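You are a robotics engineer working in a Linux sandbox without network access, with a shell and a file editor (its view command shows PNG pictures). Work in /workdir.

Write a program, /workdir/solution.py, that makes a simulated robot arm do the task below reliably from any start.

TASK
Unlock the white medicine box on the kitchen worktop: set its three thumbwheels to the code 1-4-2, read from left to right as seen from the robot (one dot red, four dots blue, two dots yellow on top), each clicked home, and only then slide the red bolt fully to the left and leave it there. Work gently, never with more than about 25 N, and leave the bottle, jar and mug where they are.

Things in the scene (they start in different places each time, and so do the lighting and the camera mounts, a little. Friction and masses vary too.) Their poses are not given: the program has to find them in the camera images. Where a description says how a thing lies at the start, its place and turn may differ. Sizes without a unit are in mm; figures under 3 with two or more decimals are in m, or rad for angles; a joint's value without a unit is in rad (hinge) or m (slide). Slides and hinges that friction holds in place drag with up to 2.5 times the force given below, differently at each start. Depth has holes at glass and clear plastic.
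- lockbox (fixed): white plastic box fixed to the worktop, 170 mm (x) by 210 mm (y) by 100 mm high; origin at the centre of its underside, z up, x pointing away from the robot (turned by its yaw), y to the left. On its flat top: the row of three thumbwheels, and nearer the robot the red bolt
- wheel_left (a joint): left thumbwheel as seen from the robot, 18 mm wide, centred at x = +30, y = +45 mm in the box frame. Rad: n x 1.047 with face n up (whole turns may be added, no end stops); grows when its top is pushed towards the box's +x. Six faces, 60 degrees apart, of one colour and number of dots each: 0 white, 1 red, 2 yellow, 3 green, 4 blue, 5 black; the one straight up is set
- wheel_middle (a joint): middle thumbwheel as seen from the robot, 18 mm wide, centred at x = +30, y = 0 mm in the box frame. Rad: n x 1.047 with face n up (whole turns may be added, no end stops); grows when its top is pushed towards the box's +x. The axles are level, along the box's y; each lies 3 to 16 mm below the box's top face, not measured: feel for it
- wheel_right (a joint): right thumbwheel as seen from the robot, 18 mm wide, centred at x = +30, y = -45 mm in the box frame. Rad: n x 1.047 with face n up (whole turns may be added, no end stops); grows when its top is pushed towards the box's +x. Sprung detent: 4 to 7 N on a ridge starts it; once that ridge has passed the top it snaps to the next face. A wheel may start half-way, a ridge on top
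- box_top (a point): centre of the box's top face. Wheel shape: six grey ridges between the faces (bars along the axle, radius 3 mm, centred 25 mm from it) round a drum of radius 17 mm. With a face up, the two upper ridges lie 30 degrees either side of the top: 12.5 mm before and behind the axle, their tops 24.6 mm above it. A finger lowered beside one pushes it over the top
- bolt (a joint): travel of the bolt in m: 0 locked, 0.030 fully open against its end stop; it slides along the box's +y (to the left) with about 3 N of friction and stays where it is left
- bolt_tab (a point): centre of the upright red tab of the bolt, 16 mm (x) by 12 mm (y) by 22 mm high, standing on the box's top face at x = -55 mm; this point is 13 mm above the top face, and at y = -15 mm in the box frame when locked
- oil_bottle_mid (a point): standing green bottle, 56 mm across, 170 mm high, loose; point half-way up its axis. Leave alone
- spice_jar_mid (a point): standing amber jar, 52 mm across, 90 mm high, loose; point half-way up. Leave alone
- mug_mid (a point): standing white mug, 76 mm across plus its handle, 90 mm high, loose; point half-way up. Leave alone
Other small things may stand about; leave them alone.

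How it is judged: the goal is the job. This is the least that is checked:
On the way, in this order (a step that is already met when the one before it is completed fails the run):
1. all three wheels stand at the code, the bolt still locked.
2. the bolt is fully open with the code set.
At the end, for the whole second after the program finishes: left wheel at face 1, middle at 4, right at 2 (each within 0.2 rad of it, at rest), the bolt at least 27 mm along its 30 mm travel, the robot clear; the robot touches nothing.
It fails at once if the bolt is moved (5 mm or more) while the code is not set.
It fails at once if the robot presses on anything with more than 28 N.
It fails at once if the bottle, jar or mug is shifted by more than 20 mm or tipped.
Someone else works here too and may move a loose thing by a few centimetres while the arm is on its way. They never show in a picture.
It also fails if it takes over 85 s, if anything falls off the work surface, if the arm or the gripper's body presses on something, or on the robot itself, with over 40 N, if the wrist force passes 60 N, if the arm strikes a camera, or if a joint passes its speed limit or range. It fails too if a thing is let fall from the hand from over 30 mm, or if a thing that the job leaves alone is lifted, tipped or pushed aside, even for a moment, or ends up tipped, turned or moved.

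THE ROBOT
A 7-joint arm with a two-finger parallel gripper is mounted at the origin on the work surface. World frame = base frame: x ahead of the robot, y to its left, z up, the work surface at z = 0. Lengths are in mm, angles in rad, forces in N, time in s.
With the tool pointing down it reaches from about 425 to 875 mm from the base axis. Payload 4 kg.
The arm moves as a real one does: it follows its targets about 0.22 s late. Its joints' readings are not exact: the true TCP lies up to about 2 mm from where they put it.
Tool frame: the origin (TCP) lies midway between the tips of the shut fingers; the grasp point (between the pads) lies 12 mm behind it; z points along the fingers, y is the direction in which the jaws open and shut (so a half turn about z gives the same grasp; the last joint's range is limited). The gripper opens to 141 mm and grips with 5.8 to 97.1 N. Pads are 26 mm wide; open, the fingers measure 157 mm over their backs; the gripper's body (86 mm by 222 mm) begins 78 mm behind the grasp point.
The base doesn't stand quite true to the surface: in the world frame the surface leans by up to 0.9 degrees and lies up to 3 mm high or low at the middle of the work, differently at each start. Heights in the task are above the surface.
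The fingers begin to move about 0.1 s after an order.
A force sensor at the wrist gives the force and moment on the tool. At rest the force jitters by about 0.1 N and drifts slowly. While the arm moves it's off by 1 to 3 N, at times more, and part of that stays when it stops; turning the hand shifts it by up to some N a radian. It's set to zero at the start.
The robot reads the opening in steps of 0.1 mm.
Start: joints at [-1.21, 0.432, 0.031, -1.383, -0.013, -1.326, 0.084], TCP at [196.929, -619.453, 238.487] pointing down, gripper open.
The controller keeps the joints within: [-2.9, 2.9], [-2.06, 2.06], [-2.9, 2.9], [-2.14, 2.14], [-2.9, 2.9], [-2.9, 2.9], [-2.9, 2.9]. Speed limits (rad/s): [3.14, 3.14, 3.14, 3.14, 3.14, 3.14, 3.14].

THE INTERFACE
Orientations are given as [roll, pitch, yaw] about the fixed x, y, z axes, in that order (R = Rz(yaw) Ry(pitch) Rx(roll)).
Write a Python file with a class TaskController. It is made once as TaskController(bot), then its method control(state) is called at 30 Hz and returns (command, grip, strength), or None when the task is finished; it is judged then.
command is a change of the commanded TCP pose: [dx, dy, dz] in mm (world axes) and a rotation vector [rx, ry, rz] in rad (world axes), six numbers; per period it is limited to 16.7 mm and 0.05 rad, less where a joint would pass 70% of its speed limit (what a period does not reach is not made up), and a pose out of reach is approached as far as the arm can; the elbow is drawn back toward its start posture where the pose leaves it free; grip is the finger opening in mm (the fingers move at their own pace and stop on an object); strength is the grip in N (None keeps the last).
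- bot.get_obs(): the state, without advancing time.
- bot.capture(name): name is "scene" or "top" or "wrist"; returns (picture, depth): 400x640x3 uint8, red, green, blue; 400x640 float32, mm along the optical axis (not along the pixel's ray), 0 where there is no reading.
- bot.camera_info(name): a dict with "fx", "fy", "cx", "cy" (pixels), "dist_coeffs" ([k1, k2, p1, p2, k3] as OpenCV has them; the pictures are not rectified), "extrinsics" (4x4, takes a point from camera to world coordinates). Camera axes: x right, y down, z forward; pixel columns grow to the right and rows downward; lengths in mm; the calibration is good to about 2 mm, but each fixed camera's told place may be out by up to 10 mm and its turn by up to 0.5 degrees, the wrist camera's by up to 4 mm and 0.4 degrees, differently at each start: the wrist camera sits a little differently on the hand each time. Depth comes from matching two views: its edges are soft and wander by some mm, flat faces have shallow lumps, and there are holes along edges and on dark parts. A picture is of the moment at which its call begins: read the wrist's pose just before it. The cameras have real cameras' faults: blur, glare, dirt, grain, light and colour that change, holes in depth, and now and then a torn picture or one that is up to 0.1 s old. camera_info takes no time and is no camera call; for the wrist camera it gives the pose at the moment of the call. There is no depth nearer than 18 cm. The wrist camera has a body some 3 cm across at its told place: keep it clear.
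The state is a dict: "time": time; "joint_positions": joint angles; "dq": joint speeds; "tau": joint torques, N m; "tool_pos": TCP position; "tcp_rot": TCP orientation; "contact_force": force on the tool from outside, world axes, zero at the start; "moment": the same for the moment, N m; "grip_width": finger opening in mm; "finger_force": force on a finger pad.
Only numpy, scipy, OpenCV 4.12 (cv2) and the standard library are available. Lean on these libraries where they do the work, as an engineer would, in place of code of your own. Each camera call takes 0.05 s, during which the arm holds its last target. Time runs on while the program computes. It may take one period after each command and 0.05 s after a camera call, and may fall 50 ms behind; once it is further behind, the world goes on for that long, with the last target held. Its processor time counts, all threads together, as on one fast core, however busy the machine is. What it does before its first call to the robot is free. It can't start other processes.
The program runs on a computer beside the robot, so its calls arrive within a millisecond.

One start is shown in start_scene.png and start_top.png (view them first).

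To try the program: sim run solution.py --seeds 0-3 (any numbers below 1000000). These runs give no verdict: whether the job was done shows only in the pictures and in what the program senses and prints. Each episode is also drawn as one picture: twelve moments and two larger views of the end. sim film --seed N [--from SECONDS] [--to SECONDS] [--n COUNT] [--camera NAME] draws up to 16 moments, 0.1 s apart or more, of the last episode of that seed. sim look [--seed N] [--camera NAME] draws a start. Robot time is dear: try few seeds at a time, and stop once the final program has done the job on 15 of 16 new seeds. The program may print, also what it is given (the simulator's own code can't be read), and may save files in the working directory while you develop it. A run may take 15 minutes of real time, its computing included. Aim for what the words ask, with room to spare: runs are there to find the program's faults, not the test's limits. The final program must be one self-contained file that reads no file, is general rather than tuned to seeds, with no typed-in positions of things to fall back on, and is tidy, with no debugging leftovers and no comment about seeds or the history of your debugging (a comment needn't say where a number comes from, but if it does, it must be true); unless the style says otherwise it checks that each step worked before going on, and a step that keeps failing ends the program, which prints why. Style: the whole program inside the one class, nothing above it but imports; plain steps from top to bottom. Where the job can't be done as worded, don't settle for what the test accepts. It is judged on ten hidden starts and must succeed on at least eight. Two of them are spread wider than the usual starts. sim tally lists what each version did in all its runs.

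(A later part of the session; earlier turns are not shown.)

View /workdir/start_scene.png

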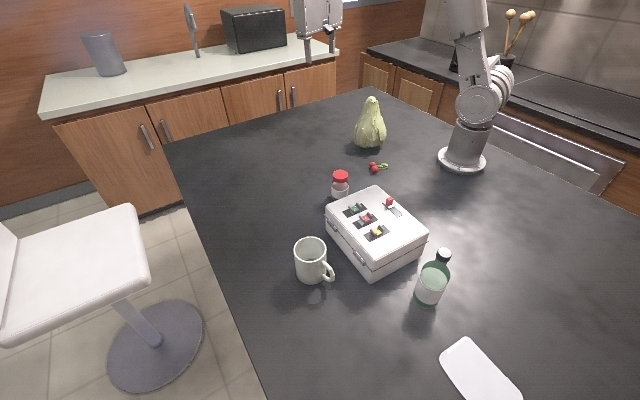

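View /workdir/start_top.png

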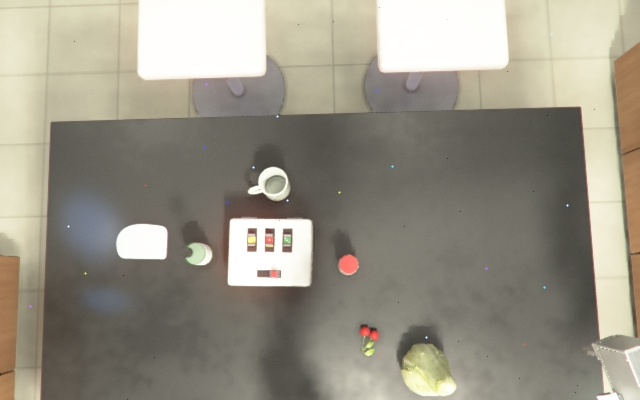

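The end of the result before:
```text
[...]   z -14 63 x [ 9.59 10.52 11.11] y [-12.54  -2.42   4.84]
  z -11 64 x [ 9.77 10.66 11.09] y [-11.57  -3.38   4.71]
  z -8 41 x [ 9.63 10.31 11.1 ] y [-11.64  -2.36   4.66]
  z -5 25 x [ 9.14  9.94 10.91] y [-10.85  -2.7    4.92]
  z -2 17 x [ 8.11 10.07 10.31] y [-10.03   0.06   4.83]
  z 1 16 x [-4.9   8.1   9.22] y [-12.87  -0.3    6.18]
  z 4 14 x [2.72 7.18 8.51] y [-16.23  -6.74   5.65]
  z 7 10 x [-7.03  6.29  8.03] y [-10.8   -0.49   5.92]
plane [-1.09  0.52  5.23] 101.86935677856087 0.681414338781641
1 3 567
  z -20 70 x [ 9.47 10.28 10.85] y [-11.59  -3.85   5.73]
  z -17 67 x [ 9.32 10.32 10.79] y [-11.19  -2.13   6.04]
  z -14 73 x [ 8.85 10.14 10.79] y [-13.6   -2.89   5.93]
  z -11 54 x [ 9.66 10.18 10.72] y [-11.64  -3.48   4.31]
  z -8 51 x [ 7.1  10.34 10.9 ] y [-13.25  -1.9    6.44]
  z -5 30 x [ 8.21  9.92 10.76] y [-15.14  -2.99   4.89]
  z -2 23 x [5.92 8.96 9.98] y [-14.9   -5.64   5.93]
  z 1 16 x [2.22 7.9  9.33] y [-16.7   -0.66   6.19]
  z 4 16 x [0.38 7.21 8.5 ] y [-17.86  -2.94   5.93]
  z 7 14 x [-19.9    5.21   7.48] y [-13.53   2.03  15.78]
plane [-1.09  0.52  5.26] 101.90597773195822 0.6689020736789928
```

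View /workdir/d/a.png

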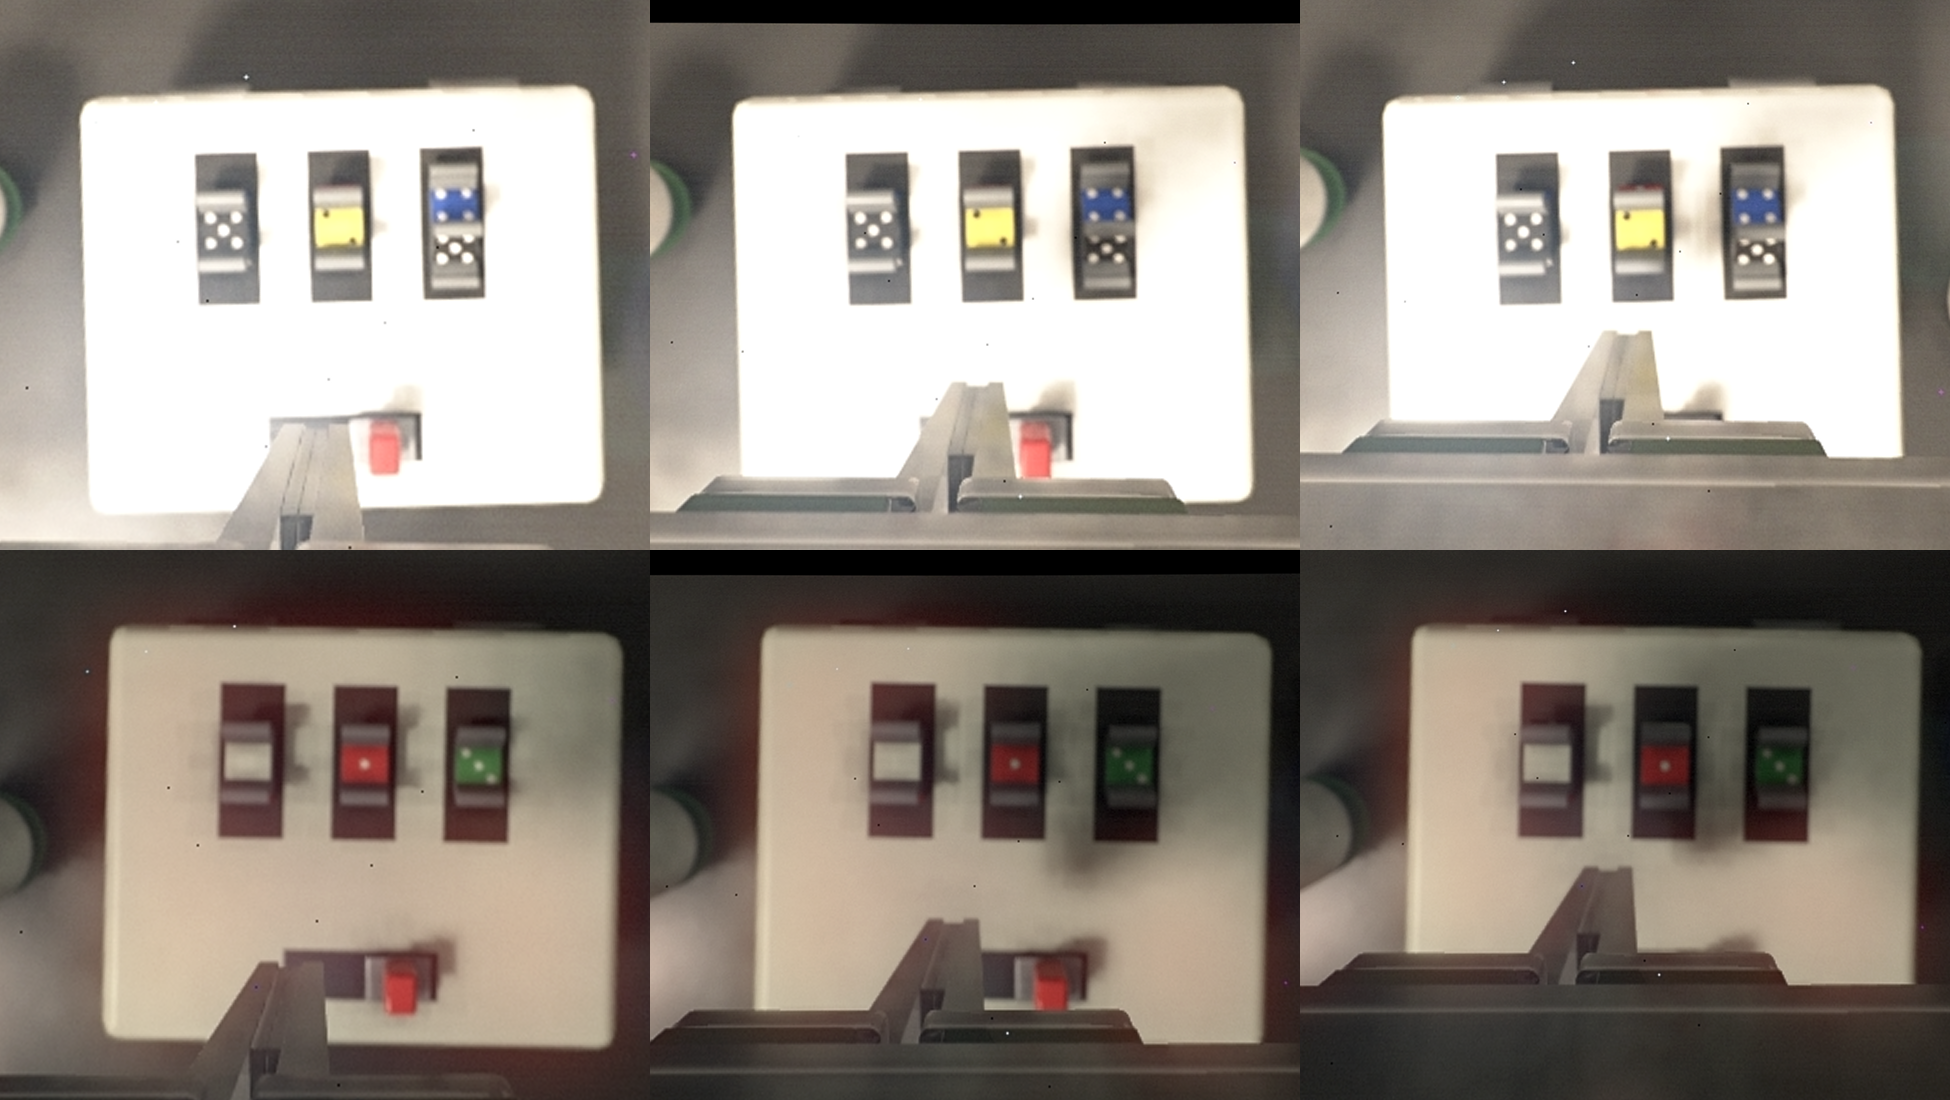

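```bash
cd /workdir; cat > core.py <<'E'
import cv2
import numpy as np
from scipy import ndimage, optimize
from scipy.spatial.transform import Rotation


class TaskController:
    DT = 1 / 30
    START = (196.929, -619.453, 238.487)
    WHEEL_X = 30.0
    WHEEL_Y = (45.0, 0.0, -45.0)

    def __init__(self, bot):
        self.bot = bot
        self.state = bot.get_obs()
        self.target = np.array(self.START)
        self.attitude = Rotation.from_euler("xyz", [np.pi, 0, self.state["tcp_rot"][2]])
        self.origin, self.axes = np.zeros(3), np.eye(3)
        self.rays = {}
        self.job = self.steps()

    def control(self, state):
        self.state = state
        command = next(self.job, None)
        return None if command is None else (command, 0.0, 40.0)

    def to_world(self, p):
        return self.origin + np.asarray(p, float) @ self.axes.T

    def to_box(self, p):
        return (np.asarray(p, float) - self.origin) @ self.axes

    def tip(self):
        return self.to_box(self.state["tool_pos"])

    def force(self):
        return self.state["contact_force"] @ self.axes

    def order(self, target, attitude=None):
        attitude = self.attitude if attitude is None else attitude
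        command = np.r_[target - self.target, (attitude * self.attitude.inv()).as_rotvec()]
        self.target, self.attitude = target, attitude
        return command

    def wait(self, seconds):
        for _ in range(round(seconds / self.DT)):
            yield np.zeros(6)

    def glide(self, goal, seconds, turn=False):
        start, attitude, goal = self.target, self.attitude, self.to_world(goal)
        spin = (Rotation.from_matrix(self.axes * [1, -1, -1]) * attitude.inv()).as_rotvec() * turn
        for u in np.linspace(0, 1, round(seconds / self.DT) + 1)[1:]:
            u = u * u * (3 - 2 * u)
            yield self.order(start + u * (goal - start), Rotation.from_rotvec(u * spin) * attitude)

    def shoot(self, name):
        info, state = self.bot.camera_info(name), self.bot.get_obs()
        picture, depth = self.bot.capture(name)
        return self.view(name, info, state, picture, depth)

    def view(self, name, info, state, picture, depth):
        lens = np.array([[info["fx"], 0, info["cx"]], [0, info["fy"], info["cy"]], [0, 0, 1]])
        if name not in self.rays:
            pixels = np.float32(np.indices(depth.shape)[::-1]).reshape(2, -1).T
            rays = cv2.undistortPoints(pixels[:, None].copy(), lens, info["dist_coeffs"])
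            self.rays[name] = np.dstack([rays.reshape(*depth.shape, 2), np.ones_like(depth)])
        pose = np.array(info["extrinsics"])
        cloud = (self.rays[name] * depth[..., None]) @ pose[:3, :3].T + pose[:3, 3]
        cloud[depth <= 0] = np.nan
        return dict(picture=picture, cloud=cloud, pose=pose, lens=lens, bend=info["dist_coeffs"], state=state)

    def colours(self, view, points):
        seen = (self.to_world(points) - view["pose"][:3, 3]) @ view["pose"][:3, :3]
        pixels = cv2.projectPoints(seen.reshape(-1, 3), np.zeros(3), np.zeros(3), view["lens"], view["bend"])[0]
        pixels = np.float32(pixels).reshape(*seen.shape[:2], 2)
        return np.float32(cv2.remap(view["picture"], pixels, None, cv2.INTER_LINEAR))

    def find_box(self, view):
        cloud = view["cloud"]
        mask = np.uint8(abs(cloud[..., 2] - 105) < 40)
        mask = cv2.morphologyEx(mask, cv2.MORPH_CLOSE, np.ones((3, 3)))
        mask = cv2.morphologyEx(mask, cv2.MORPH_OPEN, np.ones((15, 15)))
        count, labels = cv2.connectedComponents(mask)
        best = 50
        for label in range(1, count):
            points = cloud[(labels == label) & (abs(cloud[..., 2] - 105) < 40)]
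            centre, (length, width), angle = cv2.minAreaRect(np.float32(points[:, :2]))
            if length > width:
                length, width, angle = width, length, angle + 90
            misfit = abs(length - 170) + abs(width - 210)
            if misfit < best:
                best = misfit
                self.origin = np.r_[centre, np.median(points[:, 2])]
                self.axes = Rotation.from_euler("z", (angle + 90) % 180 - 90, degrees=True).as_matrix()
        return best < 50

    def finger_offset(self, view):
        hand = Rotation.from_euler("xyz", view["state"]["tcp_rot"]).as_matrix()
        p = (view["cloud"].reshape(-1, 3) - view["state"]["tool_pos"]) @ hand
        p = p[(abs(p[:, 0] - 10) < 9) & (abs(p[:, 1]) < 18) & (abs(p[:, 2] + 16) < 8)]
        front = np.median(p[:, 0])
        p = p[abs(p[:, 0] - front) < 1.5]
        return front, np.percentile(p[:, 1], [10, 90]).mean(), len(p)

    def fit_lid(self, view):
        p = self.to_box(view["cloud"][::3, ::3].reshape(-1, 3))
        p = p[(abs(p[:, 0]) < 70) & (abs(p[:, 1]) < 90) & (abs(p[:, 2]) < 30)]
        plane = np.array([0, 0, np.median(p[:, 2])])
        design = np.c_[p[:, :2], np.ones(len(p))]
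        for band in (5, 3, 2):
            near = abs(p[:, 2] - design @ plane) < band
            plane = np.linalg.lstsq(design[near], p[near, 2], rcond=None)[0]
        self.origin = self.to_world([0, 0, plane[2]])
        self.axes = self.axes @ Rotation.from_rotvec([plane[1], -plane[0], 0]).as_matrix()
        x, y = np.mgrid[-40:101, -110:111].astype(float)
        shade = np.log(self.colours(view, np.dstack([x, y, 0 * x])).mean(2) + 10)
        u, v = np.mgrid[-36:37, -66:67]
        slots = (abs(u) <= 30) & (abs(abs(v)[..., None] - [0, 45]).min(-1) <= 12)
        match = cv2.matchTemplate(shade, np.float32(~slots), cv2.TM_CCOEFF_NORMED)
        _, quality, _, (col, row) = cv2.minMaxLoc(match)
        along, across = np.r_[-28:-19, 20:29], np.arange(-10, 11)
        rim = np.array([(a, c + s * 12.5, 0, s) for c in self.WHEEL_Y for s in (-1, 1) for a in along]
                       + [(s * 30, c + a, s, 0) for c in self.WHEEL_Y for s in (-1, 1) for a in across])
        bright = ndimage.gaussian_filter(np.exp(shade), 1.0)
        def contrast(pose):
            turn = Rotation.from_euler("z", pose[2], degrees=True).as_matrix()[:2, :2]
            out, inside = (ndimage.map_coordinates(bright, ((rim[:, :2] + s * rim[:, 2:]) @ turn.T + pose[:2] + [40, 110]).T, order=1) for s in (1, -1))
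            return np.mean(inside - out)
        first = np.array([row + 36 - 40, col + 66 - 110, 0.0])
        fit = optimize.minimize(contrast, first, method="Nelder-Mead", options=dict(initial_simplex=first + np.r_[np.zeros((1, 3)), np.eye(3)], xatol=0.05, fatol=0.05))
        self.origin = self.to_world([*fit.x[:2], 0])
        self.axes = self.axes @ Rotation.from_euler("z", fit.x[2], degrees=True).as_matrix()
        self.origin = self.to_world([-self.WHEEL_X, 0, 0])
        return quality, fit.x, fit.fun, fit.nfev
E
cat > t1.py <<'E'
import pickle,glob,numpy as np,time
from core import *
np.set_printoptions(precision=2,suppress=True,linewidth=200)
class B:
    def get_obs(s): return {'tcp_rot':[0,0,0]}
for f in sorted(glob.glob('d/q_*.pkl')):
    log,pics,box=pickle.load(open(f,'rb'))
    c=TaskController(B())
    V=lambda k:c.view(pics[k][0],pics[k][1],pics[k][4],pics[k][2],pics[k][3])
    for k in (1,2,3,5):
        c.find_box(V(0)); t=time.time(); v=V(k);t1=time.time(); print(c.fit_lid(v),c.finger_offset(v),c.origin,Rotation.from_matrix(c.axes).as_euler('xyz',True),t1-t,time.time()-t1)
E
python3 t1.py
cat core.py > probe3.py; cat >> probe3.py <<'E'

    def feel(self,d,speed=4,lim=2.5):
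        d=np.array(d,float); f0=self.force()
        for k in range(200):
            if (f0-self.force())@d>lim: break
            yield self.order(self.target+self.axes@d*speed*self.DT)
        print(d,self.tip().round(2),(self.force()-f0).round(1))
        return self.tip()
    def steps(self):
        self.find_box(self.shoot('top'))
        yield from self.glide(self.to_box(self.target+[0,0,50]),.4)
        yield from self.glide([-30,0,180],2.4,True)
        yield from self.glide([-30,0,70],1.0); yield from self.wait(.6)
        v=self.shoot('wrist'); print(self.fit_lid(v),self.finger_offset(v))
        yield from self.glide([-55,-15,32],1.0,True); yield from self.wait(.6)
        top=(yield from self.feel([0,0,-1]))[2]
        for s in (1,-1):
            yield from self.glide(self.to_box(self.target)*[1,1,0]+[0,0,32],.4)
            yield from self.glide([-55+s*26,-15,32],.7)
            for dep in (1.5,3,6,15):
                yield from self.glide([-55+s*25,-15,top-dep],.6); yield from self.wait(.5)
                yield from self.feel([-s,0,0])
                yield from self.glide([-55+s*25,-15,top-dep],.3)
        yield from self.glide([-80,-15,50],.6);yield from self.wait(.5)
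E
sim run probe3.py --seeds 2
```

```text
seed 2: ran (36.83 s)
  peaks (forces smoothed over 0.04 s; joint_speed as a share of its limit): {'wrist_N': 11.75, 'joint_speed': 0.2}
  printed:
    (0.8139188885688782, array([12.00155714, -2.5087414 ,  0.02766103]), np.float64(-60.16871643066406), 74) (np.float64(9.199556528436565), np.float64(0.230236276479463), 378)
    [ 0.  0. -1.] [-55.02 -14.98  24.72] [-0.2  0.1  3. ]
    [-1.  0.  0.] [-30.58 -14.96  22.66] [ 2.7 -0.   2.9]
    [-1.  0.  0.] [-30.62 -14.99  21.06] [ 2.7  0.2 -0.2]
    [-1.  0.  0.] [-30.59 -15.    18.06] [ 2.7  0.2 -1. ]
    [-1.  0.  0.] [-30.42 -15.1    9.  ] [ 2.8 -0.2  2.6]
    [1. 0. 0.] [-72.13 -15.06  23.09] [-2.5 -0.1  1.5]
    [1. 0. 0.] [-72.15 -14.94  21.56] [-2.9  0.1  1.6]
    [1. 0. 0.] [-72.26 -14.82  18.6 ] [-2.5  0.2  1.8]
    [1. 0. 0.] [-72.36 -14.84   9.62] [-2.8  0.1  2.4]
seed 2 drawn, picture: /workdir/pics/film_7_2.png
1 run
Traceback (most recent call last):
  File "/workdir/t1.py", line 8, in <module>
    c=TaskController(B())
  File "/workdir/core.py", line 20, in __init__
    self.job = self.steps()
               ^^^^^^^^^^
AttributeError: 'TaskController' object has no attribute 'steps'
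```

```bash
cd /workdir; cat > solution.py <<'E'
import cv2
import numpy as np
from scipy import ndimage, optimize
from scipy.spatial.transform import Rotation


class TaskController:
    """Sets the three thumbwheels and slides the bolt, using the shut fingers as one pusher.

    Lengths are in mm. The "box frame" has its origin at the centre of the lid's top face.
    Steps that take time are generators that yield one command per control period.
    """

    PERIOD = 1 / 30
    START_TCP = (196.929, -619.453, 238.487)
    FINGER_HALF_X, FINGER_HALF_Y = 13.0, 8.0
    FORCE_LIMIT = 18.0
    LAST_CLICK_TIME = 68.0

    NAMES = ("left", "middle", "right")
    CODE = (1, 4, 2)
    WHEEL_X, WHEEL_Y = 30.0, (45.0, 0.0, -45.0)
    RIDGE_ORBIT, RIDGE_RADIUS, FACE_RADIUS = 25.0, 3.0, 17.5
    SLOT_HALF_X, SLOT_HALF_Y = 30.0, 12.5
    TAB_X, TAB_Y, TAB_HALF_Y, TAB_TOP, BOLT_TRAVEL = -55.0, -15.0, 6.0, 24.0, 30.0
    CLEAR = 34.0  # fingertip height above the lid that clears the wheels and the tab
    LOOK_X = -4.0  # fingertip place from which the fingers do not hide the wheels

    class Failure(Exception):
        """A step that could not be done."""

    def __init__(self, bot):
        self.bot = bot
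        self.state = bot.get_obs()
        self.target = np.array(self.START_TCP)
        self.attitude = Rotation.from_euler("xyz", [np.pi, 0, self.state["tcp_rot"][2]])
        self.origin, self.axes = np.zeros(3), np.eye(3)
        self.camera_shift = np.zeros(3)
        self.rays = {}
        self.job = self.run()

    def control(self, state):
        self.state = state
        command = next(self.job, None)
        return None if command is None else (command, 0.0, 40.0)

    # ---------------------------------------------------------------- the job

    def run(self):
        try:
            yield from self.find_box()
            yield from self.fly_to_box()
            yield from self.measure_box()
            yield from self.set_code()
            yield from self.open_bolt()
            print("Done: the code is set and the bolt is open.")
        except self.Failure as failure:
            print("Stopped:", failure)
        yield from self.glide(self.to_box(self.target + [0, 0, 40]), 0.8)
        yield from self.wait(0.4)

    def find_box(self):
        """Rough box pose from the top camera."""
        for _ in range(6):
            if self.locate_lid(self.shoot("top")):
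                return
            yield from self.wait(0.15)
        raise self.Failure("the top camera does not show the box")

    def fly_to_box(self):
        yield from self.glide(self.to_box(self.target + [0, 0, 70]), 0.5)
        yield from self.glide([-30, 0, 200], 2.5, align=True)
        yield from self.glide([-30, 0, 70], 1.0)
        yield from self.settle()

    def measure_box(self):
        """Fine box pose from the wrist camera, taken when two pictures in a row agree."""
        previous = None
        for _ in range(10):
            view = self.shoot("wrist")
            if self.calibrate_on_fingers(view) and self.level_lid(view) and self.locate_slots(view):
                corner = self.to_world([60, 60, 0])
                if previous is not None and np.linalg.norm(corner - previous) < 1.2:
                    return
                previous = corner
            yield from self.wait(0.1)
        raise self.Failure("the wrist camera does not give a steady pose of the box")

    def set_code(self):
        """Turns the wheels until one look at all three shows the code."""
        for _ in range(3):
            yield from self.glide([self.LOOK_X, 0, self.CLEAR + 6], 0.8, align=True)
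            yield from self.settle()
            wrong = []
            for wheel in range(3):
                turn, _ = yield from self.read_wheel(wheel)
                if self.clicks_to_go(wheel, turn):
                    wrong.append(wheel)
            if not wrong:
                return
            for wheel in wrong:
                yield from self.set_wheel(wheel)
        raise self.Failure("the wheels do not stay at the code; the bolt was left locked")

    def set_wheel(self, wheel):
        """Clicks one wheel the short way round to its digit, looking after every click."""
        turn, axle = yield from self.look_at_wheel(wheel)
        axle = yield from self.feel_axle(wheel, turn, axle)
        if abs(turn - round(turn)) > 0.15:  # the touch may have tipped a wheel that stood half-way
            turn, _ = yield from self.look_at_wheel(wheel)
        misses = 0
        while to_go := self.clicks_to_go(wheel, turn):
            if misses > 2:
                raise self.Failure(f"the {self.NAMES[wheel]} wheel does not follow the finger")
            if self.state["time"] > self.LAST_CLICK_TIME:
                raise self.Failure("no time is left to set the wheels")
            yield from self.click(wheel, np.sign(to_go), axle, extra=misses)
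            turn, _ = yield from self.look_at_wheel(wheel)
            misses += abs(self.clicks_to_go(wheel, turn)) > abs(to_go) - 0.25 and self.clicks_to_go(wheel, turn) != 0

    def clicks_to_go(self, wheel, turn):
        """Signed number of faces to the wheel's digit; 0 when it is home."""
        to_go = (self.CODE[wheel] - turn + 3) % 6 - 3
        if to_go < -2.8:  # half a turn: forwards is the shorter trip for the arm
            to_go += 6
        return to_go if abs(to_go) > 0.13 else 0

    def look_at_wheel(self, wheel):
        yield from self.hop([self.LOOK_X, self.WHEEL_Y[wheel], self.CLEAR])
        yield from self.settle()
        return (yield from self.read_wheel(wheel))

    def read_wheel(self, wheel):
        """(turn in faces, axle height), taken when two pictures in a row agree."""
        previous = None
        for _ in range(10):
            reading = self.wheel_pose(self.shoot("wrist"), wheel)
            if reading and previous and abs((reading[0] - previous[0] + 3) % 6 - 3) < 0.1:
                return reading
            previous = reading
            yield from self.wait(self.PERIOD if reading else 0.15)
        raise self.Failure(f"the {self.NAMES[wheel]} wheel cannot be read")

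    def feel_axle(self, wheel, turn, seen_axle):
        """Axle height from a light touch on the top of the ridges."""
        lean = (0.5 - abs(turn - round(turn))) * np.pi / 3
        crown = self.RIDGE_ORBIT * np.cos(lean) + self.RIDGE_RADIUS
        above = [self.WHEEL_X, self.WHEEL_Y[wheel], seen_axle + crown + 6]
        yield from self.hop([*above[:2], self.CLEAR])
        for _ in range(3):
            yield from self.hop(above)
            yield from self.settle()
            touched = yield from self.creep([0, 0, -1], 12, 2.0)
            axle = self.tip()[2] - crown
            yield from self.hop([*above[:2], self.CLEAR])
            if touched and abs(axle - seen_axle) < 4.5:
                return axle
        raise self.Failure(f"the {self.NAMES[wheel]} wheel is not felt where it is seen")

    def click(self, wheel, way, axle, extra):
        """Pushes one ridge over the top, rising so that the next ridge stays under the fingertip."""
        def place(ahead, height):
            return [self.WHEEL_X + way * (ahead - self.FINGER_HALF_X), self.WHEEL_Y[wheel], height]

        back, through = -21.0 - extra, 4.0 + extra
        yield from self.hop(place(back, self.CLEAR))
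        yield from self.settle()
        zero = self.force()
        if (yield from self.glide(place(back, axle + 19.3), 0.7, zero=zero)):
            yield from self.glide(place(through, axle + 23.0), 1.1, zero=zero)
            yield from self.wait(0.1)
        yield from self.glide([*self.to_box(self.target)[:2], self.CLEAR], 0.5)

    def open_bolt(self):
        """Pushes the tab to its end stop, then checks it with the camera."""
        travel = 0.0
        flank = self.TAB_Y - self.TAB_HALF_Y - self.FINGER_HALF_Y
        for _ in range(3):
            yield from self.hop([self.TAB_X, flank + travel - 7, self.CLEAR])
            yield from self.settle()
            zero = self.force()
            if (yield from self.glide([self.TAB_X, flank + travel - 7, 11], 0.9, zero=zero)):
                if (yield from self.glide([self.TAB_X, flank + self.BOLT_TRAVEL - 4, 11], 1.4, zero=zero)):
                    yield from self.wait(0.2)
                    yield from self.creep([0, 1, 0], 9, 11.0 + self.force()[1] - zero[1])
                yield from self.glide(self.tip() - [0, 6, 0], 0.4)
            yield from self.hop([*self.to_box(self.target)[:2], self.CLEAR + 4])
            yield from self.hop([self.TAB_X - 38, self.TAB_Y + self.BOLT_TRAVEL, self.CLEAR + 14])
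            yield from self.settle()
            travel = yield from self.read_bolt()
            if travel > self.BOLT_TRAVEL - 2:
                return
        raise self.Failure(f"the bolt stays at {travel:.0f} mm of its travel")

    def read_bolt(self):
        previous = None
        for _ in range(8):
            travel = self.bolt_travel(self.shoot("wrist"))
            if travel is not None and previous is not None and abs(travel - previous) < 1:
                return (travel + previous) / 2
            previous = travel
            yield from self.wait(0.1)
        raise self.Failure("the bolt's tab cannot be seen")

    # ---------------------------------------------------------------- motion

    def to_world(self, points):
        return self.origin + np.asarray(points, float) @ self.axes.T

    def to_box(self, points):
        return (np.asarray(points, float) - self.origin) @ self.axes

    def tip(self):
        return self.to_box(self.state["tool_pos"])

    def force(self):
        return np.asarray(self.state["contact_force"]) @ self.axes

    def order(self, target, attitude):
        command = np.r_[target - self.target, (attitude * self.attitude.inv()).as_rotvec()]
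        self.target, self.attitude = target, attitude
        return command

    def wait(self, seconds):
        for _ in range(round(seconds / self.PERIOD)):
            yield np.zeros(6)

    def glide(self, goal, seconds, align=False, zero=None):
        """Smooth straight move to a point of the box frame; align squares the hand to the box.

        Given the unloaded force reading `zero`, it gives way and returns False on too much force.
        """
        start, attitude, goal = self.target, self.attitude, self.to_world(goal)
        spin = align * (Rotation.from_matrix(self.axes * [1, -1, -1]) * attitude.inv()).as_rotvec()
        seconds = max(seconds, np.linalg.norm(goal - start) / 300)
        for share in np.linspace(0, 1, round(seconds / self.PERIOD) + 1)[1:]:
            if zero is not None and np.linalg.norm(self.force() - zero) > self.FORCE_LIMIT:
                yield self.order(np.array(self.state["tool_pos"]), self.attitude)
                return False
            share = share * share * (3 - 2 * share)
            yield self.order(start + share * (goal - start), Rotation.from_rotvec(share * spin) * attitude)
        return True

    def hop(self, goal):
        """Free move, timed by its length."""
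        distance = np.linalg.norm(self.to_world(goal) - self.target)
        if distance > 0.1:
            yield from self.glide(goal, 0.25 + distance / 130)

    def settle(self):
        """Waits for the arm to catch up with its target."""
        yield from self.wait(0.3)
        for _ in range(45):
            if np.linalg.norm(self.state["tool_pos"] - self.target) < 1.5:
                return
            yield np.zeros(6)
        if np.linalg.norm(self.state["tool_pos"] - self.target) > 4:
            raise self.Failure("the arm does not reach its target")

    def creep(self, direction, distance, push):
        """Slow move until the force against it has grown by `push`; False if it never does."""
        step = 5.0 * self.PERIOD
        zero, pressed = self.force(), 0
        for _ in range(round(distance / step)):
            pressed = pressed + 1 if (zero - self.force()) @ direction > push else 0
            if pressed == 2:
                return True
            yield self.order(self.target + step * self.axes @ direction, self.attitude)
        return False

    # ---------------------------------------------------------------- vision

    def shoot(self, name):
        """A picture with its world point cloud (NaN where there is no depth)."""
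        info, state = self.bot.camera_info(name), self.bot.get_obs()
        picture, depth = self.bot.capture(name)
        lens = np.array([[info["fx"], 0, info["cx"]], [0, info["fy"], info["cy"]], [0, 0, 1]])
        bend = np.array(info["dist_coeffs"], float)
        if name not in self.rays:
            pixels = np.dstack(np.indices(depth.shape, np.float32)[::-1]).reshape(-1, 1, 2)
            rays = cv2.undistortPoints(pixels, lens, bend).reshape(*depth.shape, 2)
            self.rays[name] = np.dstack([rays, np.ones_like(depth)])
        pose = np.array(info["extrinsics"], float)
        cloud = cv2.transform(self.rays[name] * np.where(depth > 0, depth, np.nan)[..., None], pose[:3])
        hand = Rotation.from_euler("xyz", state["tcp_rot"]).as_matrix()
        return dict(picture=picture, cloud=cloud, pose=pose, lens=lens, bend=bend, hand=hand, tcp=state["tool_pos"])

    def points(self, view, stride=1):
        """The view's points in the box frame, corrected for the camera's place on the hand."""
        cloud = view["cloud"][::stride, ::stride].reshape(-1, 3)
        return self.to_box(cloud + view["hand"] @ self.camera_shift)

    def colours(self, view, grid):
        """The picture's colours at a grid of box-frame points."""
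        eye = view["pose"][:3, 3] + view["hand"] @ self.camera_shift
        seen = (self.to_world(grid) - eye) @ view["pose"][:3, :3]
        pixels = cv2.projectPoints(seen.reshape(-1, 3), np.zeros(3), np.zeros(3), view["lens"], view["bend"])[0]
        pixels = np.float32(pixels).reshape(*seen.shape[:2], 2)
        return np.float32(cv2.remap(view["picture"], pixels, None, cv2.INTER_LINEAR))

    def locate_lid(self, view):
        """Puts the box frame on the lid-high patch that best matches 170 by 210 mm."""
        cloud = view["cloud"]
        lid_high = abs(cloud[..., 2] - 105) < 40
        mask = cv2.morphologyEx(np.uint8(lid_high), cv2.MORPH_CLOSE, np.ones((3, 3)))
        mask = cv2.morphologyEx(mask, cv2.MORPH_OPEN, cv2.getStructuringElement(cv2.MORPH_ELLIPSE, (15, 15)))
        count, labels = cv2.connectedComponents(mask)
        found = []
        for label in range(1, count):
            patch = cloud[(labels == label) & lid_high]
            centre, (length, width), angle = cv2.minAreaRect(np.float32(patch[:, :2]))
            if length > width:
                length, width, angle = width, length, angle + 90
            found.append((abs(length - 170) + abs(width - 210), *centre, np.median(patch[:, 2]), angle))
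        if not found or min(found)[0] > 40:
            return False
        _, *origin, angle = min(found)
        self.origin = np.array(origin)
        self.axes = Rotation.from_euler("z", (angle + 90) % 180 - 90, degrees=True).as_matrix()
        return True

    def calibrate_on_fingers(self, view):
        """Finds the wrist camera's sideways error from where it sees the shut fingers' front face."""
        p = (view["cloud"].reshape(-1, 3) - view["tcp"]) @ view["hand"]
        p = p[(abs(p[:, 0] - 12) < 10) & (abs(p[:, 1]) < 18) & (abs(p[:, 2] + 16) < 8)]
        if len(p) < 60:
            return False
        front = np.median(p[:, 0])
        middle = np.percentile(p[abs(p[:, 0] - front) < 2, 1], [10, 90]).mean()
        self.camera_shift = np.array([self.FINGER_HALF_X - front, -middle, 0])
        return True

    def level_lid(self, view):
        """Lays the box frame in the plane of the lid."""
        p = self.points(view, 3)
        p = p[(abs(p[:, 0]) < 70) & (abs(p[:, 1]) < 90) & (abs(p[:, 2]) < 30)]
        if len(p) < 1000:
            return False
        design, plane = np.c_[p[:, :2], np.ones(len(p))], np.array([0, 0, np.median(p[:, 2])])
        for band in (5, 3, 2):
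            near = abs(p[:, 2] - design @ plane) < band
            plane = np.linalg.lstsq(design[near], p[near, 2], rcond=None)[0]
        if near.mean() < 0.6 or np.hypot(*plane[:2]) > 0.05:
            return False
        self.origin = self.to_world([0, 0, plane[2]])
        self.axes = self.axes @ Rotation.from_rotvec([plane[1], -plane[0], 0]).as_matrix()
        return True

    def locate_slots(self, view):
        """Shifts and turns the box frame onto the three dark slots round the wheels."""
        x, y = np.mgrid[-40:101, -110:111].astype(float)
        corner = np.array([x[0, 0], y[0, 0]])
        plan = self.colours(view, np.dstack([x, y, 0 * x])).mean(axis=2)
        u, v = np.mgrid[-36:37, -66:67]
        slots = (abs(u) <= self.SLOT_HALF_X) & (abs(v[..., None] - self.WHEEL_Y).min(axis=2) <= self.SLOT_HALF_Y)
        match = cv2.matchTemplate(np.log(plan + 10), np.float32(~slots), cv2.TM_CCOEFF_NORMED)
        _, likeness, _, (column, row) = cv2.minMaxLoc(match)
        if likeness < 0.5:
            return False

        # Points on the slots' ends and on the parts of their sides that no wheel hides, with outward normals.
        rim = np.array([(a, c + s * self.SLOT_HALF_Y, 0, s) for c in self.WHEEL_Y for s in (-1, 1)
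                        for a in np.r_[-28:-19, 20:29]]
                       + [(s * self.SLOT_HALF_X, c + a, s, 0) for c in self.WHEEL_Y for s in (-1, 1)
                          for a in range(-10, 11)])
        plan = ndimage.gaussian_filter(plan, 1.0)

        def brightness(pose, spots):
            turn = Rotation.from_euler("z", pose[2], degrees=True).as_matrix()[:2, :2]
            return ndimage.map_coordinates(plan, (spots @ turn.T + pose[:2] - corner).T, order=1).mean()

        first = np.r_[corner + [row - u[0, 0], column - v[0, 0]], 0]
        pose = optimize.minimize(
            lambda pose: brightness(pose, rim[:, :2] - rim[:, 2:]) - brightness(pose, rim[:, :2] + rim[:, 2:]),
            first, method="Nelder-Mead",
            options=dict(initial_simplex=first + np.eye(4, 3), xatol=0.05, fatol=0.05)).x
        turned = self.axes @ Rotation.from_euler("z", pose[2], degrees=True).as_matrix()
        self.origin, self.axes = self.to_world([*pose[:2], 0]) - self.WHEEL_X * turned[:, 0], turned
        return True

    def wheel_pose(self, view, wheel):
        """(turn in faces, axle height) of a wheel, or None when the picture is unclear."""
        shape = self.wheel_shape(view, wheel)
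        if shape is None:
            return None
        tilt, axle = shape
        face = self.wheel_face(view, wheel, tilt, axle)
        return None if face is None else (face + tilt / (np.pi / 3), axle)

    def wheel_shape(self, view, wheel):
        """Fits the wheel's outline to the depth: (tilt of the uppermost face, axle height)."""
        p = self.points(view) - [self.WHEEL_X, self.WHEEL_Y[wheel], 0]
        p = p[(abs(p[:, 0]) < 27) & (abs(p[:, 1]) < 6) & (abs(p[:, 2] - 11) < 18)]
        if len(p) < 500:
            return None
        x, z = p[::len(p) // 400, ::2].T

        def misfit(tilt, axle):
            radius = np.hypot(x, z - axle)
            off_face = abs((np.arctan2(x, z - axle) - tilt + np.pi / 6) % (np.pi / 3) - np.pi / 6)
            off_ridge = np.pi / 6 - off_face
            ridge = np.hypot(radius * np.cos(off_ridge) - self.RIDGE_ORBIT, radius * np.sin(off_ridge))
            gap = np.minimum(np.minimum(ridge - self.RIDGE_RADIUS, radius * np.cos(off_face) - self.FACE_RADIUS), z)
            return np.minimum(abs(gap), 2.5).mean(axis=-1)

        tilts, axles = np.meshgrid(np.radians(np.arange(-30, 30, 5)), np.arange(-18, 0, 1.0))
        best = np.argmin(misfit(tilts[..., None], axles[..., None]))
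        first = np.array([tilts.flat[best], axles.flat[best]])
        fit = optimize.minimize(lambda q: misfit(*q), first, method="Nelder-Mead",
                                options=dict(initial_simplex=first + np.eye(3, 2) * [0.04, 0.5], xatol=0.01, fatol=0.01))
        self.dbg = [fit.fun]
        return tuple(fit.x) if fit.fun < 1.4 else None

    def wheel_face(self, view, wheel, tilt, axle):
        """Number of the face that leans by `tilt`, from its colour against the lid and the slot."""
        along, across = np.mgrid[-5:5.1:0.5, -7:7.1:0.5]
        y = self.WHEEL_Y[wheel] + across
        face = self.colours(view, np.dstack([
            self.WHEEL_X + self.FACE_RADIUS * np.sin(tilt) + along * np.cos(tilt), y,
            axle + self.FACE_RADIUS * np.cos(tilt) - along * np.sin(tilt)]))
        lid = self.colours(view, np.dstack([self.WHEEL_X + 37 + along / 2, y, 0 * y]))
        slot = self.colours(view, np.dstack([self.WHEEL_X + 27 + along / 4, y, 0 * y]))
        face, lid, slot = (np.median(patch, axis=(0, 1)) for patch in (face, lid, slot))
        colour = (face - slot) / np.maximum(lid - slot, 10)
        self.dbg += [colour]
        palette = np.array([(1, 1, 1), (.7, .05, .05), (1, .9, .1), (.05, .4, .1), (0, .1, .5), (0, 0, 0)])
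        return int(np.argmin(np.linalg.norm(palette - colour, axis=1)))

    def bolt_travel(self, view):
        """Travel of the bolt from the red top of its tab, or None when it is not seen."""
        x, y = np.mgrid[self.TAB_X - 4:self.TAB_X + 4:0.5, -30:30:0.25]
        red, green, blue = self.colours(view, np.dstack([x, y, 0 * x + self.TAB_TOP])).mean(axis=0).T
        redness = (red - np.maximum(green, blue)) / (red + 10)
        floor, peak = np.percentile(redness, [30, 92])
        tab = y[0, redness > (floor + peak) / 2]
        self.dbg = [floor, peak, np.ptp(tab)]
        if peak - floor < 0.12 or not 9 < np.ptp(tab) < 18:
            return None
        return tab.mean() - self.TAB_Y
E
cat > devtail.py <<'E'

import pickle as _p, time as _t
_Base=TaskController
class _Bot:
    def __init__(s,b): s.b=b; s.shots=[]
    def get_obs(s): s.o=s.b.get_obs(); return s.o
    def camera_info(s,n): s.i=s.b.camera_info(n); return s.i
    def capture(s,n):
        p,d=s.b.capture(n); s.shots.append((n,s.i,p,d,s.o)); return p,d
class TaskController(_Base):
    def __init__(s,bot):
        np.set_printoptions(precision=2,suppress=True,linewidth=200)
        s.log=[]; s.ev=[]; s.tag=''; s.dbg=None
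        super().__init__(_Bot(bot))
    def control(s,st):
        r=super().control(st)
        s.log.append((st['time'],s.tag,s.to_box(s.target),s.tip(),s.force()))
        if r is None:
            fn='d/r_%d.pkl'%(_t.time()*1000); print(fn,'origin',s.origin,'yaw',Rotation.from_matrix(s.axes).as_euler('xyz',True),'shift',s.camera_shift,'shots',len(s.bot.shots))
            _p.dump(dict(log=s.log,ev=s.ev,shots=s.bot.shots,origin=s.origin,axes=s.axes,shift=s.camera_shift),open(fn,'wb'))
        return r
    def wheel_pose(s,v,w):
        r=super().wheel_pose(v,w); s.ev.append(('wheel',len(s.bot.shots)-1,w,r))
        if r is None: print('   unclear',w,s.dbg)
        return r
    def read_wheel(s,w):
        r=yield from super().read_wheel(w); s.line=getattr(s,'line','')+' w%d=%.2f'%(w,r[0])
        if VERBOSE: print('%.1f read'%s.state['time'],w,np.array(r),s.dbg)
        return r
    def bolt_travel(s,v):
        r=super().bolt_travel(v); s.ev.append(('bolt',len(s.bot.shots)-1,r))
        if VERBOSE or r is None: print('bolt',r,s.dbg)
        return r
    def read_bolt(s):
        r=yield from super().read_bolt(); L=[l for l in s.log if l[1]=='bolt']; F=np.array([l[4] for l in L]); 
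        print(s.line); print('bolt %.1f maxy %.1f F %.1f'%(r,max(l[3][1] for l in L if abs(l[3][2])<14),np.linalg.norm(F-F[0],axis=1).max())); return r
    def feel_axle(s,w,t,a):
        s.tag='feel'; n=len(s.log); r=yield from super().feel_axle(w,t,a); s.tag=''
        F=np.array([l[4] for l in s.log[n:]]); print('feel w%d seen %.1f felt-seen %.1f F %.1f'%(w,a,r-a,np.linalg.norm(F-F[0],axis=1).max())); return r
    def click(s,w,way,axle,extra):
        s.tag='click'; n=len(s.log); yield from super().click(w,way,axle,extra); s.tag=''
        L=s.log[n:]; P=np.array([l[3] for l in L]); F=np.array([l[4] for l in L]); k=np.argmax(P[:,2]<P[0,2]-3); F=F-np.median(F[max(k-5,0):k+5],axis=0)
        a=way*(P[:,0]-30)+13; j=k+np.argmax(-way*F[k:,0]>2)
        s.ev.append(('click',n,len(s.log),w,way,axle))
        print('  click w%d %+d extra %d contact a=%.1f h=%.1f hmin %.1f Fx %.1f Fz %.1f |F| %.1f'%(w,way,extra,a[j],P[j,2]-axle,P[:,2].min()-axle,(-way*F[k:,0]).max(),F[k:,2].max(),np.linalg.norm(F[k:],axis=1).max()))
    def open_bolt(s):
        s.tag='bolt'; yield from super().open_bolt(); s.tag=''
E
(cat solution.py devtail.py; echo VERBOSE=1) > dev.py; sim run dev.py --seeds 0-1
```

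```text
seed 0: stopped at 0.05 s: the program stopped with an error, or used up its computing time (0.05 s)
  peaks (forces smoothed over 0.04 s; joint_speed as a share of its limit): {'wrist_N': 0.27, 'joint_speed': 0.0}
  printed:
    Traceback (most recent call last):
      File "/workdir/dev.py", line 455, in control
        r=super().control(st)
      File "/workdir/dev.py", line 44, in control
        command = next(self.job, None)
      File "/workdir/dev.py", line 51, in run
        yield from self.find_box()
      File "/workdir/dev.py", line 65, in find_box
        if self.locate_lid(self.shoot("top")):
           ~~~~~~~~~~~~~~~^^^^^^^^^^^^^^^^^^^
      File "/workdir/dev.py", line 311, in locate_lid
        centre, (length, width), angle = cv2.minAreaRect(np.float32(patch[:, :2]))
                                         ~~~~~~~~~~~~~~~^^^^^^^^^^^^^^^^^^^^^^^^^^
    cv2.error: OpenCV(4.12.0) /io/opencv/modules/imgproc/src/convhull.cpp:143: error: (-215:Assertion failed) total >= 0 && (depth == CV_32F || depth == CV_32S) in function 'convexHull'
seed 1: stopped at 0.05 s: the program stopped with an error, or used up its computing time (0.05 s)
  peaks (forces smoothed over 0.04 s; joint_speed as a share of its limit): {'wrist_N': 0.15, 'joint_speed': 0.0}
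  printed:
    Traceback (most recent call last):
      File "/workdir/dev.py", line 455, in control
        r=super().control(st)
      File "/workdir/dev.py", line 44, in control
        command = next(self.job, None)
      File "/workdir/dev.py", line 51, in run
        yield from self.find_box()
      File "/workdir/dev.py", line 65, in find_box
        if self.locate_lid(self.shoot("top")):
           ~~~~~~~~~~~~~~~^^^^^^^^^^^^^^^^^^^
      File "/workdir/dev.py", line 311, in locate_lid
        centre, (length, width), angle = cv2.minAreaRect(np.float32(patch[:, :2]))
                                         ~~~~~~~~~~~~~~~^^^^^^^^^^^^^^^^^^^^^^^^^^
    cv2.error: OpenCV(4.12.0) /io/opencv/modules/imgproc/src/convhull.cpp:143: error: (-215:Assertion failed) total >= 0 && (depth == CV_32F || depth == CV_32S) in function 'convexHull'
2 run
```

```bash
cd /workdir; sed -i 's/cv2.minAreaRect(np.float32(patch\[:, :2\]))/cv2.minAreaRect(np.array(patch[:, :2], np.float32))/' solution.py
cat > t1.py <<'E'
import pickle,glob,numpy as np,time
from solution import *
np.set_printoptions(precision=2,suppress=True,linewidth=200)
class B:
    def get_obs(s): return s.p[4]
    def camera_info(s,n): return s.p[1]
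    def capture(s,n): return s.p[2:4]
for f in sorted(glob.glob('d/q_*.pkl')):
    log,pics,box=pickle.load(open(f,'rb')); b=B(); b.p=pics[0]
    c=TaskController(b)
    def V(k): b.p=pics[k]; return c.shoot(pics[k][0])
    for k in (1,2,3,5):
        c.locate_lid(V(0)); t=time.time(); v=V(k);t1=time.time(); print(c.calibrate_on_fingers(v),c.level_lid(v),c.locate_slots(v),c.camera_shift,c.origin,Rotation.from_matrix(c.axes).as_euler('xyz',True),t1-t,time.time()-t1)
        for w in range(3):
            t=time.time(); print('   ',np.array(c.wheel_pose(v,w)),c.dbg,time.time()-t)
        print(c.bolt_travel(v),c.dbg)
E
python3 t1.py
```

```text
True True True [ 3.23 -0.92  0.  ] [525.92 -29.5  104.88] [  0.77   0.15 -26.26] 0.04054570198059082 0.09458160400390625
    [ 2.99 -8.6 ] [np.float64(0.8028922217386569), array([0.29, 0.29, 0.26], dtype=float32)] 0.06149601936340332
    [ 2.   -5.83] [np.float64(0.7418529474373979), array([1. , 1. , 0.4], dtype=float32)] 0.07469749450683594
    [ 4.45 -6.83] [np.float64(0.677295747618979), array([0.11, 0.24, 0.6 ], dtype=float32)] 0.05953717231750488
-0.25 [np.float64(0.03615833707153797), np.float64(0.38601088166236874), np.float64(11.0)]
True True True [ 3.18 -0.9   0.  ] [525.67 -30.04 104.94] [  0.81   0.21 -26.16] 0.002590179443359375 0.07596993446350098
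    [ 2.99 -8.68] [np.float64(0.7290799772019552), array([0.22, 0.2 , 0.2 ], dtype=float32)] 0.05167126655578613
    [ 1.99 -5.86] [np.float64(0.7159256995526847), array([1.  , 1.  , 0.33], dtype=float32)] 0.08103394508361816
    [ 4.45 -7.03] [np.float64(0.6481438802888997), array([0.02, 0.13, 0.44], dtype=float32)] 0.06571531295776367
0.0 [np.float64(0.04163461588323117), np.float64(0.47288564801216126), np.float64(10.5)]
True True True [ 3.51 -0.86  0.  ] [525.81 -30.26 104.99] [  0.8    0.21 -26.1 ] 0.003571033477783203 0.0810999870300293
    [ 2.99 -8.62] [np.float64(0.7009289534587868), array([0.19, 0.18, 0.19], dtype=float32)] 0.06900501251220703
    [ 2.   -5.95] [np.float64(0.6864117177226846), array([1.  , 1.  , 0.32], dtype=float32)] 0.034150123596191406
    [ 4.45 -6.93] [np.float64(0.6664562393476603), array([0.04, 0.16, 0.51], dtype=float32)] 0.05200362205505371
None [np.float64(0.06060443855822086), np.float64(0.07879839539527893), np.float64(18.75)]
True True True [ 3.35 -0.98  0.  ] [525.86 -30.47 104.65] [  0.85   0.23 -25.98] 0.0031714439392089844 0.04350137710571289
    [ 5.   -8.59] [np.float64(0.6822390997982705), array([-0.01, -0.01, -0.01], dtype=float32)] 0.030823707580566406
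    [ 2.   -6.15] [np.float64(0.6860173528490607), array([0.85, 0.72, 0.12], dtype=float32)] 0.03548288345336914
    [ 4.44 -7.04] [np.float64(0.6787274984282101), array([0.01, 0.16, 0.56], dtype=float32)] 0.050789833068847656
None [np.float64(0.06494549438357353), np.float64(0.08100336790084839), np.float64(26.25)]
True True True [2.56 2.73 0.  ] [567.82  32.89 101.75] [ 0.23  0.63 27.87] 0.03609275817871094 0.057222604751586914
    [ 0.  -5.8] [np.float64(0.7923140928782023), array([0.89, 0.92, 0.94], dtype=float32)] 0.03696155548095703
    [ 1.   -6.69] [np.float64(0.7199275022084878), array([0.72, 0.06, 0.08], dtype=float32)] 0.05507397651672363
    [  3.02 -12.78] [np.float64(0.6911235425947542), array([0.2 , 0.59, 0.28], dtype=float32)] 0.03787493705749512
0.0 [np.float64(0.1298490583896637), np.float64(0.623136751651764), np.float64(12.0)]
True True True [2.48 3.04 0.  ] [567.87  32.83 101.85] [ 0.28  0.65 27.83] 0.0031092166900634766 0.04265284538269043
    [ 0.   -5.64] [np.float64(0.7405942521440557), array([0.78, 0.88, 0.89], dtype=float32)] 0.035002708435058594
    [ 1.   -6.71] [np.float64(0.6890385490972474), array([0.55, 0.01, 0.03], dtype=float32)] 0.03567838668823242
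    [  3.01 -12.56] [np.float64(0.6743592713410902), array([0.09, 0.38, 0.15], dtype=float32)] 0.05133509635925293
-0.125 [np.float64(0.05426940731704235), np.float64(0.5869321632385254), np.float64(11.75)]
True True True [2.74 2.87 0.  ] [567.91  32.9  101.87] [ 0.29  0.62 27.82] 0.0031769275665283203 0.05917763710021973
    [ 0.01 -5.89] [np.float64(0.6982824053432157), array([0.74, 0.83, 0.84], dtype=float32)] 0.046613454818725586
    [ 1.01 -6.63] [np.float64(0.7216328719501254), array([0.74, 0.04, 0.04], dtype=float32)] 0.03320050239562988
    [  3.02 -12.63] [np.float64(0.6612411521760837), array([0.09, 0.38, 0.13], dtype=float32)] 0.03268146514892578
None [np.float64(0.049556095153093345), np.float64(0.09489598333835601), np.float64(35.75)]
True True True [2.46 2.77 0.  ] [567.89  32.87 101.73] [ 0.31  0.6  27.79] 0.0031163692474365234 0.05832266807556152
    [ 3.01 -6.06] [np.float64(0.7296692915010161), array([0.55, 0.55, 0.54], dtype=float32)] 0.0345456600189209
    [ 1.01 -6.96] [np.float64(0.6961354236021261), array([0.69, 0.07, 0.1 ], dtype=float32)] 0.03692054748535156
    [  3.01 -12.75] [np.float64(0.6583126038523293), array([0.14, 0.47, 0.26], dtype=float32)] 0.036238670349121094
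None [np.float64(0.024500902183353903), np.float64(0.06015249624848365), np.float64(36.25)]
```

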